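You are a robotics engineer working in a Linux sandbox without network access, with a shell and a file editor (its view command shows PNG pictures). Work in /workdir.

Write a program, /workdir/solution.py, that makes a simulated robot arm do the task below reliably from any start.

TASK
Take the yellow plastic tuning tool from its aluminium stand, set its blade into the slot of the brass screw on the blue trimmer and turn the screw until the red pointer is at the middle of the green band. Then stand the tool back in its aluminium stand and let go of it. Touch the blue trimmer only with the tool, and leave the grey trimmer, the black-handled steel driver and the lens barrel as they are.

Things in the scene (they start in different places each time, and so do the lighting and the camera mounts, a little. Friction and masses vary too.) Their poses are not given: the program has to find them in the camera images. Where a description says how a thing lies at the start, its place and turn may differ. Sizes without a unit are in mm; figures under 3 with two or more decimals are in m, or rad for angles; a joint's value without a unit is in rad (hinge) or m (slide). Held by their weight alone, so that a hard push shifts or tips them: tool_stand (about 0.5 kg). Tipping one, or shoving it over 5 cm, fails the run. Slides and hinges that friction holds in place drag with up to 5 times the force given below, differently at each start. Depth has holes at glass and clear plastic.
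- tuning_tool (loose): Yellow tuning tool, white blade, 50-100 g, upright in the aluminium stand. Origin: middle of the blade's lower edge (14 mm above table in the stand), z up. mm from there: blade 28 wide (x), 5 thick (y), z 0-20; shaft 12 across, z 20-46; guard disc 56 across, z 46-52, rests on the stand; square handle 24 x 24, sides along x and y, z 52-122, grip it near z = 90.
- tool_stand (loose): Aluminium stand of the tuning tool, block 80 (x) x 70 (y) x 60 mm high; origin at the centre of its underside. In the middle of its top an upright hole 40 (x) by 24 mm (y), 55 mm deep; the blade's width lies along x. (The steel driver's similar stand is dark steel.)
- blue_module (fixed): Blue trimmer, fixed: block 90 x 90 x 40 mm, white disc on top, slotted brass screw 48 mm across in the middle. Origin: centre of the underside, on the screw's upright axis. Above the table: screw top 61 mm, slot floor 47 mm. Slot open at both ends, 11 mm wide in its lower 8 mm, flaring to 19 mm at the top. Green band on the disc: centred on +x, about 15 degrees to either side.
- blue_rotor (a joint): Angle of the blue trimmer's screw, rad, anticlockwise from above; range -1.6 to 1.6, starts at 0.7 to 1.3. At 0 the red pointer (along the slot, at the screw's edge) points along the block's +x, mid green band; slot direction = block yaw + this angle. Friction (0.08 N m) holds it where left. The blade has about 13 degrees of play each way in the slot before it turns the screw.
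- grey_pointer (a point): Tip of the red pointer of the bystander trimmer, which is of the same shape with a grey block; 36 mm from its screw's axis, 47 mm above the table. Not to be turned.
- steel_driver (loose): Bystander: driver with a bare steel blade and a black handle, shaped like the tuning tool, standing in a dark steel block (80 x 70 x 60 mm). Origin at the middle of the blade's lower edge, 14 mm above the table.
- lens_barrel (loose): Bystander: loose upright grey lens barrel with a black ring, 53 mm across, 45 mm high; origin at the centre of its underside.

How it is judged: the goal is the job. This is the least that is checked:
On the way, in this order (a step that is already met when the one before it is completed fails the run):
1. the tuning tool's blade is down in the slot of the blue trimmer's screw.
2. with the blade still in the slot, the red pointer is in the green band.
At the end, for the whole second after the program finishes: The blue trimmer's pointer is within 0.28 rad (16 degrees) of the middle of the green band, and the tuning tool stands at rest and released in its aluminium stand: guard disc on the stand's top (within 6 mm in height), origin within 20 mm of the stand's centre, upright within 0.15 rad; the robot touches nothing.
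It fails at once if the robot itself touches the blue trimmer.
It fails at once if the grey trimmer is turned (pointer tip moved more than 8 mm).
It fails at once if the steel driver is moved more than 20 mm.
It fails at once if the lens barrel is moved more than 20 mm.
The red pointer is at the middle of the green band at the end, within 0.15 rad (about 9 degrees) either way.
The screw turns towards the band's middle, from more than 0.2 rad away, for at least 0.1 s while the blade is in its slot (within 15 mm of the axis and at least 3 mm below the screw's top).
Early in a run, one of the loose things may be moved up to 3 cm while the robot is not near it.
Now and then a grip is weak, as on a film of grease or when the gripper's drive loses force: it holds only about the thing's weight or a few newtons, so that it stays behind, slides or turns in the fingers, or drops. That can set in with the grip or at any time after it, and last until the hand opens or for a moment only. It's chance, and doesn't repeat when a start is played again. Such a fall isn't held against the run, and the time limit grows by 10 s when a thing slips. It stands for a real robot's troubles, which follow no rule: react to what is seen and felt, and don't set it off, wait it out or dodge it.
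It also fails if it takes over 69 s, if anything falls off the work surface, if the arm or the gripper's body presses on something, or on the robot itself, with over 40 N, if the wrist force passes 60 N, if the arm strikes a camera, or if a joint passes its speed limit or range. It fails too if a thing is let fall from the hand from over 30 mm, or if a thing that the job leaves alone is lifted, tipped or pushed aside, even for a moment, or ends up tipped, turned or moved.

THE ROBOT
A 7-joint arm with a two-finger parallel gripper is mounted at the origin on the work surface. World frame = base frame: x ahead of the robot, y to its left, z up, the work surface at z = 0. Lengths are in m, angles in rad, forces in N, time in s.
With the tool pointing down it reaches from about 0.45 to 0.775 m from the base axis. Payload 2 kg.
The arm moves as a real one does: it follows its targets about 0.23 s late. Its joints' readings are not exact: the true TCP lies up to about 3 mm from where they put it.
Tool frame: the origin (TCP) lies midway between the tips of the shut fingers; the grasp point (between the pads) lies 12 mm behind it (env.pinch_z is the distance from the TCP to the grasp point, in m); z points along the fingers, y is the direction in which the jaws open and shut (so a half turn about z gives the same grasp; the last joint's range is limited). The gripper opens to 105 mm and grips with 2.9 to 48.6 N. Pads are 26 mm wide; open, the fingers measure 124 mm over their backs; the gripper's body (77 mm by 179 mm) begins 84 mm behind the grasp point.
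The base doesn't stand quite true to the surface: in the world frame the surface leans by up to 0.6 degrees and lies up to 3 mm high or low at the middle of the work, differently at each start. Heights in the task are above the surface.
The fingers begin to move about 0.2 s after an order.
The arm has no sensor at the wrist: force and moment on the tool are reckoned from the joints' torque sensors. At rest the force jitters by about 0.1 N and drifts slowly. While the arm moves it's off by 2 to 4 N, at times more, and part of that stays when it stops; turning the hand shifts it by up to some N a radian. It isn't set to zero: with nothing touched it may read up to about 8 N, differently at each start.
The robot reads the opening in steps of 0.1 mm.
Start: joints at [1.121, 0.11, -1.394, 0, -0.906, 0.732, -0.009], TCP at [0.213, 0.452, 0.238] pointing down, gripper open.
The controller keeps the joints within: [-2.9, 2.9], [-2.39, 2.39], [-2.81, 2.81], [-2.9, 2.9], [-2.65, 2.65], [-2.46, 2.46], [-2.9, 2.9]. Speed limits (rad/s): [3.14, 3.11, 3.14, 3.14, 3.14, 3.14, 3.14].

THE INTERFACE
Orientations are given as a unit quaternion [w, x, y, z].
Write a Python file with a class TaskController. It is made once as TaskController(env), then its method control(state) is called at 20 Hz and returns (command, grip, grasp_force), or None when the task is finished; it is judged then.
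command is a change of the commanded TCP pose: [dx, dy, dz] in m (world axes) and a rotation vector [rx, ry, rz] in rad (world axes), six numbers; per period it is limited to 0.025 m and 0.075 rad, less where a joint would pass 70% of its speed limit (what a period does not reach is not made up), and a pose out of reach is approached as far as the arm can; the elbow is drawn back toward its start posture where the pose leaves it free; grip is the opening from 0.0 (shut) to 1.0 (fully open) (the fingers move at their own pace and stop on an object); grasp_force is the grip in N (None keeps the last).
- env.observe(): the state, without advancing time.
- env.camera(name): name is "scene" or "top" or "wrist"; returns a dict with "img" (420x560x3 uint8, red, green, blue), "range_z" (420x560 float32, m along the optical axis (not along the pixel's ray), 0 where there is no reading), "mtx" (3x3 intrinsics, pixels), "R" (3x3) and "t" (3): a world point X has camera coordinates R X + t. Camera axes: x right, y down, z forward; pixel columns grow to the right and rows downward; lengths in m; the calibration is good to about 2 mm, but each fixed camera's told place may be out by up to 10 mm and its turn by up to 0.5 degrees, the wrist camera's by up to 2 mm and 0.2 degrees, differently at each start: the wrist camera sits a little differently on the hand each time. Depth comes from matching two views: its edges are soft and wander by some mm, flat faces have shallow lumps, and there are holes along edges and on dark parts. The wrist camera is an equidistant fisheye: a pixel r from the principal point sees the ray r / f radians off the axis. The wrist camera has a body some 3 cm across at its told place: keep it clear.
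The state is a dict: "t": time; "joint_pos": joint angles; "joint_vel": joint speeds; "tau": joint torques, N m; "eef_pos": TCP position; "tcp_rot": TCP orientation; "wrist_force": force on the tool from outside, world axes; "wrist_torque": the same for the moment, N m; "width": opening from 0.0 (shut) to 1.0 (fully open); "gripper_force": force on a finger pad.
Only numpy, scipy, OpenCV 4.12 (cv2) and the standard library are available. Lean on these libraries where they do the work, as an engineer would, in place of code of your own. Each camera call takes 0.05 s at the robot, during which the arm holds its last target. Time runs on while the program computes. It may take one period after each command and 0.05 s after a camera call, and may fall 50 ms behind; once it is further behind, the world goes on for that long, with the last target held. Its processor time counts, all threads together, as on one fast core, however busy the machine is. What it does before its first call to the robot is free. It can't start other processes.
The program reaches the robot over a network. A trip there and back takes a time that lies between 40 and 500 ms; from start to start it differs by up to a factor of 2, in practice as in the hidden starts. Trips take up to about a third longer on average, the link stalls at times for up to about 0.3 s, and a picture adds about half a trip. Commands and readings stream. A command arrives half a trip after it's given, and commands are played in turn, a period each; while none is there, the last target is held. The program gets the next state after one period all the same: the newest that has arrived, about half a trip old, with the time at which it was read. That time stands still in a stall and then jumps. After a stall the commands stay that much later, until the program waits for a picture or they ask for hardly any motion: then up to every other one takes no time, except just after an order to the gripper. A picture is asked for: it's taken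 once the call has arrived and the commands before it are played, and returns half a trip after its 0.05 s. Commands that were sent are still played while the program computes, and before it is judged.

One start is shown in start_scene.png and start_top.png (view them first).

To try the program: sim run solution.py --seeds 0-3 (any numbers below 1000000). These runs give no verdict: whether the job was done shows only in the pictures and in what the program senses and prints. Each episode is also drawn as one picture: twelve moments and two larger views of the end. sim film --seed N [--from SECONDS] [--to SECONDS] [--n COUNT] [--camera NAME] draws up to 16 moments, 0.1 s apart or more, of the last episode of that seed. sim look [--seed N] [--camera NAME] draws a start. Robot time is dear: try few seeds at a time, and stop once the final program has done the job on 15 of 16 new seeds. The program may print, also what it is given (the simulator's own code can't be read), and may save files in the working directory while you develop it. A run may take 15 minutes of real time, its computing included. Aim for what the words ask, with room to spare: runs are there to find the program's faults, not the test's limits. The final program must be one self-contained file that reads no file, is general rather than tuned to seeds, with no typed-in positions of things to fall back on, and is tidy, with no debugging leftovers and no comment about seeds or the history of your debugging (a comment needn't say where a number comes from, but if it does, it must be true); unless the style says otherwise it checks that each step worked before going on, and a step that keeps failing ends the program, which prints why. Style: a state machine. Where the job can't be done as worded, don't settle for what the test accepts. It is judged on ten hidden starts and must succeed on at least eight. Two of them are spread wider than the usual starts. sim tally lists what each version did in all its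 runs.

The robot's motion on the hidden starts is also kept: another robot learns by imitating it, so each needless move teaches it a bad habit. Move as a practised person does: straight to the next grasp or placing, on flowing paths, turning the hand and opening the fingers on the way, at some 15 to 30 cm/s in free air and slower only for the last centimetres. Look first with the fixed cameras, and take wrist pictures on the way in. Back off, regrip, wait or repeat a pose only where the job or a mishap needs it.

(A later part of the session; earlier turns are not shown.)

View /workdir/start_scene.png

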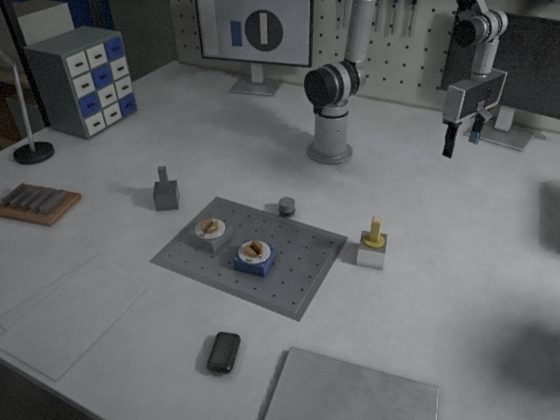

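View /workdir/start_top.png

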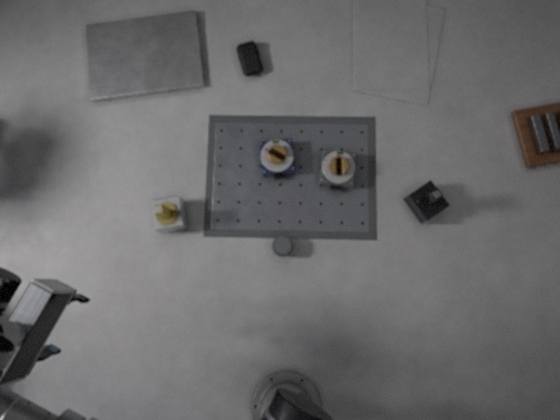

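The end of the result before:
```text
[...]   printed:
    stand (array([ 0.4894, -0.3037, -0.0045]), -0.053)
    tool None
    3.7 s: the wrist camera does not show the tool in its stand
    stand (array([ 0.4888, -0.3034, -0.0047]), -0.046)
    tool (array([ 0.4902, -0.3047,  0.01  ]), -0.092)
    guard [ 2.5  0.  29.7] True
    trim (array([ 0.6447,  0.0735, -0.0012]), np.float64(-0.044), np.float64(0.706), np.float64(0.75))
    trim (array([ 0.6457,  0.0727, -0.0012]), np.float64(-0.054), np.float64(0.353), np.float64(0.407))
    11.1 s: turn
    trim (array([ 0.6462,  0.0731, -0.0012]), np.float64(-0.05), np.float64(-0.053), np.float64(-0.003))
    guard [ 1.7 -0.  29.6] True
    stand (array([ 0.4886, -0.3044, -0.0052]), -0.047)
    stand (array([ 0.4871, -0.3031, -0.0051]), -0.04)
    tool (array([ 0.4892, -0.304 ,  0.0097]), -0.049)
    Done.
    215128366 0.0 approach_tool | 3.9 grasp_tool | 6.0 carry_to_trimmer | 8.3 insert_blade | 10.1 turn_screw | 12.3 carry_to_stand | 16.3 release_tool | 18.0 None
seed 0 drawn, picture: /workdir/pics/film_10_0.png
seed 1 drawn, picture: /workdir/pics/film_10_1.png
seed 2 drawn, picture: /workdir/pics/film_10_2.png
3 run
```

```bash
cd /workdir; cat > dev/show.py <<'E'
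import sys,pickle,numpy as np,cv2,glob
from scipy.spatial.transform import Rotation as Rot
np.set_printoptions(precision=1,suppress=True,linewidth=220)
def load(k): return pickle.load(open(glob.glob('/workdir/dev/data/r_%s*.pkl'%k)[0],'rb'))
if __name__=='__main__':
  if sys.argv[1]=='pics':
    rows=[]
    for k in sys.argv[2:]:
        P=[p for p in load(k)[1] if p['name']=='wrist'][1:]
        ims=[cv2.putText(p['img'][50:300,150:430,::-1].copy(),'%.1f %s'%(p['st']['t'],p['state']),(3,12),0,.45,(0,0,255)) for p in P]
        while len(ims)%7:ims.append(ims[0]*0)
        rows+=[np.hstack(ims[i:i+7]) for i in range(0,len(ims),7)]
    cv2.imwrite('/workdir/pics/v.png',np.vstack(rows))
  else:
    log=load(sys.argv[2])[0];a,b,n=float(sys.argv[3]),float(sys.argv[4]),int(sys.argv[5])
    for st,p,q,g,f,name in log[::n]:
        if a<=st['t']<=b:
            R=Rot.from_quat(st['tcp_rot'],scalar_first=True);x=R.apply([-1,0,0]);xc=Rot.from_quat(q).apply([-1,0,0])
            print('%.2f %-10s'%(st['t'],name[:10]),p*1000,(st['eef_pos']-p)*1000,'yaw %.3f %.3f'%(np.arctan2(xc[1],xc[0]),np.arctan2(x[1],x[0])),'F',st['wrist_force'],'Tz %.2f %.2f'%(st['wrist_torque'][2],st['tau'][6]),'w %.1f/%.0f gf %.1f'%(st['width']*105,g*105,st['gripper_force']))
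E
python3 dev/show.py pics 215123509 215124810 215128366; python3 dev/show.py log 215124810 4 14 2
```

View /workdir/pics/v.png

```text
4.17 grasp_tool [ 454.6 -347.3  181.7] [-5.4 32.8  3.7] yaw -0.119 -0.084 F [-5.9 -2.6 -1.6] Tz 0.31 0.08 w 60.0/60 gf 0.0
4.27 grasp_tool [ 464.7 -364.2  178. ] [-15.   38.5   6.5] yaw -0.113 -0.099 F [-5.9 -2.6 -1.7] Tz 0.36 0.09 w 60.0/60 gf 0.0
4.37 grasp_tool [ 480.  -382.9  173. ] [-28.8  49.3  11.3] yaw -0.096 -0.107 F [-7.2 -1.3 -1.9] Tz 0.36 0.11 w 60.0/60 gf 0.0
4.47 grasp_tool [ 493.5 -399.4  168.6] [-37.   52.8  14.5] yaw -0.080 -0.111 F [-7.1 -2.6 -1.8] Tz 0.45 0.16 w 60.0/60 gf 0.0
4.56 grasp_tool [ 503.3 -411.5  164. ] [-38.6  50.6  16.2] yaw -0.069 -0.108 F [-6.4 -2.2 -2. ] Tz 0.38 0.10 w 60.0/60 gf 0.0
4.67 grasp_tool [ 509.7 -419.2  155. ] [-31.8  40.4  20.5] yaw -0.062 -0.096 F [-6.3 -2.5 -1.1] Tz 0.38 0.12 w 60.0/60 gf 0.0
4.77 grasp_tool [ 512.4 -422.6  140.5] [-22.2  28.1  30.1] yaw -0.059 -0.083 F [-5.9 -2.1 -0.5] Tz 0.34 0.08 w 60.0/60 gf 0.0
4.86 grasp_tool [ 512.5 -422.7  121.6] [-12.9  16.4  43.6] yaw -0.059 -0.074 F [-4.8 -3.1  0.2] Tz 0.36 0.13 w 60.0/60 gf 0.0
4.97 grasp_tool [ 512.5 -422.7  105.6] [-5.2  6.9 50. ] yaw -0.059 -0.065 F [-4.9 -4.2 -0.3] Tz 0.43 0.16 w 60.0/60 gf 0.0
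5.06 grasp_tool [ 512.5 -422.7   95.3] [-2.7  3.4 48.8] yaw -0.059 -0.062 F [-6.  -2.7 -0.6] Tz 0.40 0.13 w 60.0/60 gf 0.0
5.17 grasp_tool [ 512.5 -422.7   90.4] [ 1.2 -0.4 38.4] yaw -0.059 -0.060 F [-4.9 -2.3  0.9] Tz 0.31 0.07 w 60.0/60 gf 0.0
5.26 grasp_tool [ 512.5 -422.7   88.2] [ 0.5 -0.  25.5] yaw -0.059 -0.059 F [-5.2 -1.6 -0.4] Tz 0.28 0.05 w 60.0/60 gf 0.0
5.36 grasp_tool [ 512.5 -422.7   87.3] [-0.3  0.5 13.9] yaw -0.059 -0.059 F [-5.4 -2.2 -0.5] Tz 0.33 0.09 w 60.0/0 gf 0.0
5.47 grasp_tool [ 512.5 -422.7   87.3] [-0.2  0.3  6.7] yaw -0.059 -0.059 F [-5.7 -2.7  0.1] Tz 0.38 0.17 w 60.0/0 gf 0.0
5.56 grasp_tool [ 512.5 -422.7   87.3] [0.1 0.1 3.7] yaw -0.059 -0.058 F [-5.4 -2.6  0. ] Tz 0.36 0.13 w 60.0/0 gf 0.0
5.66 grasp_tool [ 512.5 -422.7   87.3] [ 0.1 -0.   2.1] yaw -0.059 -0.059 F [-6.1 -2.6  0.2] Tz 0.37 0.15 w 57.1/0 gf 0.0
5.76 grasp_tool [ 512.5 -422.7   87.3] [ 0.1 -0.1  1.5] yaw -0.059 -0.059 F [-6.  -2.7  0.3] Tz 0.38 0.14 w 42.5/0 gf 0.0
5.87 grasp_tool [ 512.5 -422.7   87.3] [ 0.2 -0.1  1.2] yaw -0.059 -0.059 F [-5.7 -3.7  0.3] Tz 0.40 0.11 w 24.0/0 gf 0.0
5.96 carry_to_t [ 512.5 -422.7   90.3] [ 0.2 -0.1 -1.8] yaw -0.059 -0.059 F [-6.  -2.4  1.8] Tz 0.40 0.16 w 23.8/0 gf 40.0
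6.06 carry_to_t [ 512.5 -422.7   99. ] [  0.2  -0.1 -10.5] yaw -0.059 -0.059 F [-6.  -2.5  1.5] Tz 0.39 0.13 w 23.8/0 gf 40.0
6.17 carry_to_t [ 512.5 -422.7  113.4] [  0.2  -0.1 -25. ] yaw -0.059 -0.059 F [-6.1 -2.5  1.6] Tz 0.38 0.15 w 23.8/0 gf 40.0
6.27 carry_to_t [ 512.5 -422.7  133.3] [  0.1  -0.1 -44.8] yaw -0.059 -0.059 F [-5.6 -3.3  0.1] Tz 0.39 0.16 w 23.8/0 gf 40.0
6.37 carry_to_t [ 512.6 -422.3  150.6] [ -1.7   1.6 -58.2] yaw -0.057 -0.059 F [-6.5 -2.8 -2.5] Tz 0.42 0.18 w 23.8/0 gf 40.0
6.46 carry_to_t [ 513.7 -419.5  163.5] [ -2.5  -1.5 -57.5] yaw -0.044 -0.059 F [-6.  -2.5 -2.3] Tz 0.37 0.14 w 23.8/0 gf 40.0
6.56 carry_to_t [ 516.1 -413.4  172.6] [ -3.3  -8.9 -45.8] yaw -0.016 -0.059 F [-4.4 -1.9 -1.8] Tz 0.27 -0.01 w 23.8/0 gf 40.0
6.66 carry_to_t [ 519.3 -405.   176.8] [ -5.8 -17.9 -30.9] yaw 0.023 -0.056 F [-4.7 -2.1 -0.9] Tz 0.30 0.03 w 23.8/0 gf 40.0
6.76 carry_to_t [ 523.7 -393.6  177.2] [-10.9 -28.5 -17.4] yaw 0.075 -0.047 F [-5.6 -3.7 -1. ] Tz 0.39 0.15 w 23.8/0 gf 40.0
6.86 carry_to_t [ 529.6 -378.3  177. ] [-15.6 -39.1  -7.8] yaw 0.145 -0.024 F [-4.8 -2.4 -1.3] Tz 0.29 -0.00 w 23.8/0 gf 40.0
6.96 carry_to_t [ 536.5 -360.3  176.7] [-18.4 -48.4  -1.6] yaw 0.228 0.014 F [-4.4 -2.5 -1.1] Tz 0.29 0.02 w 23.8/0 gf 40.0
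7.07 carry_to_t [ 543.4 -342.3  176.4] [-18.6 -54.3   3.8] yaw 0.311 0.072 F [-3.8 -4.7 -1. ] Tz 0.43 0.10 w 23.8/0 gf 40.0
7.17 carry_to_t [ 550.4 -324.3  176.1] [-20.7 -57.    4.9] yaw 0.394 0.138 F [-5.  -3.7 -2. ] Tz 0.37 0.09 w 23.8/0 gf 40.0
7.25 carry_to_t [ 557.3 -306.3  175.8] [-22.2 -61.1   5. ] yaw 0.477 0.201 F [-5.2 -4.  -1.8] Tz 0.36 0.08 w 23.8/0 gf 40.0
7.36 carry_to_t [ 564.3 -288.3  175.5] [-21.8 -60.1   5.1] yaw 0.559 0.288 F [-4.6 -4.5 -0.8] Tz 0.37 0.12 w 23.8/0 gf 40.0
7.47 carry_to_t [ 571.2 -270.3  175.2] [-21.2 -58.7   5.2] yaw 0.642 0.377 F [-4.7 -3.9 -1.8] Tz 0.28 0.02 w 23.8/0 gf 40.0
7.57 carry_to_t [ 578.1 -252.3  174.9] [-21.2 -58.7   5.2] yaw 0.725 0.460 F [-3.7 -3.5 -1.1] Tz 0.24 -0.03 w 23.8/0 gf 40.0
7.67 carry_to_t [ 585.1 -234.3  174.6] [-21.1 -58.7   5.3] yaw 0.808 0.542 F [-1.8 -4.1 -1.6] Tz 0.29 0.06 w 23.8/0 gf 40.0
7.77 carry_to_t [ 592.  -216.3  174.3] [-21.1 -58.7   5.2] yaw 0.891 0.625 F [-1.3 -3.7 -0.1] Tz 0.26 -0.05 w 23.8/0 gf 40.0
7.86 carry_to_t [ 599.  -198.2  174. ] [-21.7 -60.3   5.3] yaw 0.974 0.701 F [-1.4 -4.  -1.2] Tz 0.25 -0.00 w 23.8/0 gf 40.0
7.96 carry_to_t [ 605.9 -180.2  173.7] [-21.7 -60.2   5.3] yaw 1.056 0.784 F [-0.3 -4.7 -0.9] Tz 0.33 0.08 w 23.8/0 gf 40.0
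8.07 carry_to_t [ 612.8 -162.2  173.4] [-21.1 -58.7   5.3] yaw 1.139 0.874 F [-1.  -3.3 -0.6] Tz 0.20 -0.05 w 23.8/0 gf 40.0
8.16 carry_to_t [ 619.5 -144.8  173.1] [-21.9 -59.5   5.6] yaw 1.219 0.950 F [ 0.4 -2.6 -0.9] Tz 0.18 -0.11 w 23.8/0 gf 40.0
8.27 carry_to_t [ 624.9 -130.9  172.9] [-20.8 -53.5   5.8] yaw 1.283 1.039 F [-1.1 -2.8 -1.6] Tz 0.11 -0.22 w 23.8/0 gf 40.0
8.37 carry_to_t [ 628.7 -120.9  172.7] [-18.6 -45.4   5.8] yaw 1.329 1.122 F [-0.6 -3.6 -0.6] Tz 0.18 -0.12 w 23.8/0 gf 40.0
8.59 insert_bla [ 632.9 -110.4  172.1] [-10.9 -21.7   5.5] yaw 1.379 1.275 F [ 0.5 -1.6 -1.2] Tz 0.13 -0.12 w 23.8/0 gf 40.0
8.69 insert_bla [638.4 -97.7 170.5] [-12.6 -27.    6.5] yaw 1.442 1.308 F [ 0.3 -1.9 -1.1] Tz 0.11 -0.12 w 23.8/0 gf 40.0
8.79 insert_bla [642.6 -87.9 167.1] [-14.4 -32.    8.5] yaw 1.491 1.336 F [ 0.3 -1.7 -1.2] Tz 0.09 -0.14 w 23.8/0 gf 40.0
8.89 insert_bla [645.3 -81.9 158.1] [-13.  -29.5  15.8] yaw 1.521 1.379 F [ 0.3 -1.8 -0.6] Tz 0.08 -0.20 w 23.8/0 gf 40.0
8.99 insert_bla [646.1 -80.1 147.4] [ -9.1 -20.5  24.5] yaw 1.530 1.430 F [ 0.8 -0.9 -1.6] Tz 0.10 -0.17 w 23.8/0 gf 40.0
9.09 insert_bla [646.1 -80.  141.7] [ -5.4 -11.   26.3] yaw 1.531 1.475 F [ 2.  -1.7 -1.5] Tz 0.22 -0.03 w 23.8/0 gf 40.0
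9.18 insert_bla [646.1 -80.  138.3] [-1.6 -5.  24.4] yaw 1.531 1.504 F [ 2.  -1.6 -0.6] Tz 0.21 -0.04 w 23.8/0 gf 40.0
9.29 insert_bla [646.1 -80.  134.9] [ 1.1 -1.8 18.8] yaw 1.531 1.521 F [ 1.6 -0.  -1.1] Tz 0.13 -0.09 w 23.8/0 gf 40.0
9.39 insert_bla [646.1 -80.  131.5] [ 0.2 -0.7 14.2] yaw 1.531 1.527 F [ 1.2 -0.6 -1.5] Tz 0.12 -0.16 w 23.8/0 gf 40.0
9.49 insert_bla [646.1 -80.  128.1] [ 0.1 -0.4 12.6] yaw 1.531 1.529 F [ 1.8 -1.1 -1.4] Tz 0.18 -0.08 w 23.8/0 gf 40.0
9.58 insert_bla [646.1 -80.  125.1] [ 0.3 -0.3 12.2] yaw 1.531 1.530 F [ 1.6 -0.6 -0.9] Tz 0.14 -0.12 w 23.8/0 gf 40.0
9.69 insert_bla [646.1 -80.  123.4] [ 0.3 -0.1  9.9] yaw 1.531 1.530 F [ 2.2 -0.5 -0.6] Tz 0.18 -0.03 w 23.8/0 gf 40.0
9.79 insert_bla [646.1 -80.  123.4] [0.2 0.  6.3] yaw 1.531 1.530 F [ 1.2 -0.8 -0.5] Tz 0.10 -0.18 w 23.8/0 gf 40.0
9.89 insert_bla [646.1 -80.  123.4] [0.1 0.1 3.3] yaw 1.531 1.530 F [ 1.  -0.8 -1. ] Tz 0.09 -0.16 w 23.8/0 gf 40.0
9.98 turn_screw [646.1 -80.  123.4] [-0.   0.2  1.6] yaw 1.525 1.530 F [ 0.8 -1.  -1.2] Tz 0.09 -0.17 w 23.8/0 gf 40.0
10.09 turn_screw [646.2 -80.  123.4] [0.  0.2 1. ] yaw 1.502 1.531 F [ 1. -1. -1.] Tz 0.11 -0.17 w 23.8/0 gf 40.0
10.19 turn_screw [646.4 -80.1 123.4] [-0.   0.4  0.9] yaw 1.450 1.531 F [ 1.1 -1.  -0.9] Tz 0.11 0.25 w 23.8/0 gf 40.0
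10.29 turn_screw [646.6 -80.3 123.4] [-0.2  0.5  0.8] yaw 1.374 1.522 F [ 1.1 -1.1 -0.9] Tz 0.11 0.39 w 23.8/0 gf 40.0
10.39 turn_screw [646.9 -80.6 123.4] [-0.5  0.8  0.6] yaw 1.271 1.495 F [ 1.  -1.4 -0.8] Tz 0.13 0.42 w 23.8/0 gf 40.0
10.48 turn_screw [647.2 -80.9 123.4] [-0.6  1.   0.5] yaw 1.152 1.452 F [ 2.1 -1.1  0. ] Tz 0.15 0.43 w 23.8/0 gf 40.0
10.59 turn_screw [647.5 -81.1 123.4] [-0.   1.2  0.3] yaw 1.033 1.374 F [ 3.2 -1.8 -0.7] Tz 0.18 0.48 w 23.8/0 gf 40.0
10.68 turn_screw [647.9 -81.4 123.4] [0.6 1.3 0.2] yaw 0.914 1.297 F [ 4.2 -2.8 -0.9] Tz 0.21 0.59 w 23.8/0 gf 40.0
10.79 turn_screw [648.2 -81.7 123.4] [ 0.7  1.6 -0.1] yaw 0.795 1.172 F [ 4.6 -3.4  1.3] Tz 0.32 0.66 w 23.8/0 gf 40.0
10.88 turn_screw [648.5 -82.  123.4] [ 0.7  1.8 -0.4] yaw 0.676 1.066 F [ 5.7 -3.8  1.2] Tz 0.37 0.70 w 23.8/0 gf 40.0
10.98 turn_screw [648.9 -82.3 123.4] [ 0.7  2.  -0.9] yaw 0.558 0.949 F [ 5.  -4.7  1.1] Tz 0.30 0.69 w 23.8/0 gf 40.0
11.09 turn_screw [649.2 -82.5 123.4] [ 0.8  2.2 -1.2] yaw 0.439 0.822 F [ 4.3 -5.9 -0.1] Tz 0.29 0.63 w 23.8/0 gf 40.0
11.18 turn_screw [649.5 -82.8 123.4] [ 0.9  2.3 -1.2] yaw 0.340 0.713 F [ 3.2 -7.9  0.4] Tz 0.32 0.70 w 23.8/0 gf 40.1
11.29 turn_screw [649.7 -83.  123.4] [ 1.   2.3 -1.2] yaw 0.267 0.585 F [  2.  -11.   -0.5] Tz 0.44 0.80 w 23.8/0 gf 40.1
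11.39 turn_screw [649.8 -83.1 123.4] [ 1.3  2.4 -1.3] yaw 0.218 0.472 F [  2.1 -11.4  -0. ] Tz 0.41 0.68 w 23.8/0 gf 40.1
11.62 turn_screw [649.9 -83.2 123.4] [ 2.   2.4 -1.5] yaw 0.168 0.281 F [  0.4 -12.8  -0.7] Tz 0.45 0.77 w 23.8/0 gf 40.1
11.72 turn_screw [649.9 -83.5 123.4] [ 2.   2.6 -1.5] yaw 0.096 0.246 F [ -0.3 -12.6  -0.6] Tz 0.46 0.79 w 23.8/0 gf 40.1
11.82 turn_screw [649.9 -83.8 123.4] [ 2.1  2.9 -1.5] yaw 0.038 0.215 F [ -1.  -13.1  -0.7] Tz 0.49 0.80 w 23.8/0 gf 40.1
11.93 turn_screw [649.9 -83.9 123.4] [ 2.2  3.  -1.5] yaw 0.003 0.169 F [ -0.9 -13.9  -0.7] Tz 0.52 0.84 w 23.8/0 gf 40.1
12.03 turn_screw [649.9 -84.  123.4] [ 2.3  3.  -1.5] yaw -0.009 0.113 F [ -1.  -14.4  -0.5] Tz 0.54 0.88 w 23.8/0 gf 40.2
12.12 turn_screw [649.9 -84.  123.4] [ 2.3  3.  -1.4] yaw -0.009 0.066 F [ -1.1 -14.5  -0.3] Tz 0.55 0.88 w 23.8/0 gf 40.2
12.22 turn_screw [649.9 -84.  123.4] [ 2.4  3.  -1.5] yaw -0.009 0.030 F [ -1.  -14.1  -0.6] Tz 0.53 0.83 w 23.8/0 gf 40.2
12.32 turn_screw [649.9 -84.  123.4] [ 2.4  3.  -1.5] yaw -0.009 0.009 F [ -1.2 -14.1  -0.3] Tz 0.55 0.88 w 23.8/0 gf 40.2
12.42 turn_screw [649.9 -84.  123.4] [ 2.4  3.  -1.4] yaw -0.009 0.002 F [ -1.3 -14.2  -0.3] Tz 0.55 0.81 w 23.8/0 gf 40.2
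12.52 turn_screw [649.9 -84.  123.4] [ 2.5  3.  -1.4] yaw -0.009 -0.001 F [ -1.4 -13.9  -0.1] Tz 0.55 0.84 w 23.8/0 gf 40.1
12.62 turn_screw [649.9 -84.  123.4] [ 2.5  3.  -1.4] yaw -0.009 -0.003 F [ -1.3 -13.8  -0. ] Tz 0.54 0.84 w 23.8/0 gf 40.1
12.85 turn_screw [649.9 -83.9 123.4] [ 2.5  2.9 -1.4] yaw 0.003 -0.003 F [ -1.4 -13.8   0.1] Tz 0.54 0.83 w 23.8/0 gf 40.1
12.96 turn_screw [649.9 -83.8 123.4] [ 2.5  2.8 -1.4] yaw 0.038 -0.003 F [ -1.4 -13.9   0. ] Tz 0.54 0.76 w 23.8/0 gf 40.1
13.06 turn_screw [649.9 -83.6 123.4] [ 2.4  2.6 -1.5] yaw 0.082 -0.001 F [ -2.3 -13.6  -0. ] Tz 0.53 0.30 w 23.8/0 gf 40.1
13.15 turn_screw [649.9 -83.5 123.4] [ 2.4  2.6 -1.4] yaw 0.103 0.012 F [ -2.4 -12.1  -0.1] Tz 0.52 0.27 w 23.8/0 gf 40.1
13.26 turn_screw [649.9 -83.5 123.4] [ 2.3  2.7 -1.5] yaw 0.109 0.043 F [-3.6 -8.4 -0.3] Tz 0.45 0.18 w 23.8/0 gf 40.0
13.36 turn_screw [649.9 -83.5 123.4] [ 2.1  2.9 -1.5] yaw 0.109 0.074 F [-3.7 -5.3 -0.6] Tz 0.41 0.16 w 23.8/0 gf 40.0
13.45 turn_screw [649.9 -83.5 123.4] [ 1.3  3.  -1.5] yaw 0.109 0.094 F [-4.  -4.9 -0.5] Tz 0.37 0.12 w 23.8/0 gf 40.0
13.55 turn_screw [649.9 -83.5 123.4] [ 0.7  3.1 -0.9] yaw 0.109 0.105 F [-3.9 -4.5 -1. ] Tz 0.35 0.15 w 23.8/0 gf 40.0
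13.64 turn_screw [649.9 -83.5 123.4] [ 0.6  3.1 -0.3] yaw 0.109 0.109 F [-4.1 -4.4 -1. ] Tz 0.37 0.10 w 23.8/0 gf 40.0
13.76 turn_screw [649.9 -83.5 123.4] [ 0.3  2.5 -0.2] yaw 0.109 0.110 F [-4.2 -3.1 -1. ] Tz 0.32 0.02 w 23.8/0 gf 40.0
13.86 turn_screw [649.9 -83.5 123.4] [ 0.3  1.6 -0. ] yaw 0.115 0.110 F [-4.1 -2.9 -1.3] Tz 0.31 0.10 w 23.8/0 gf 40.0
```

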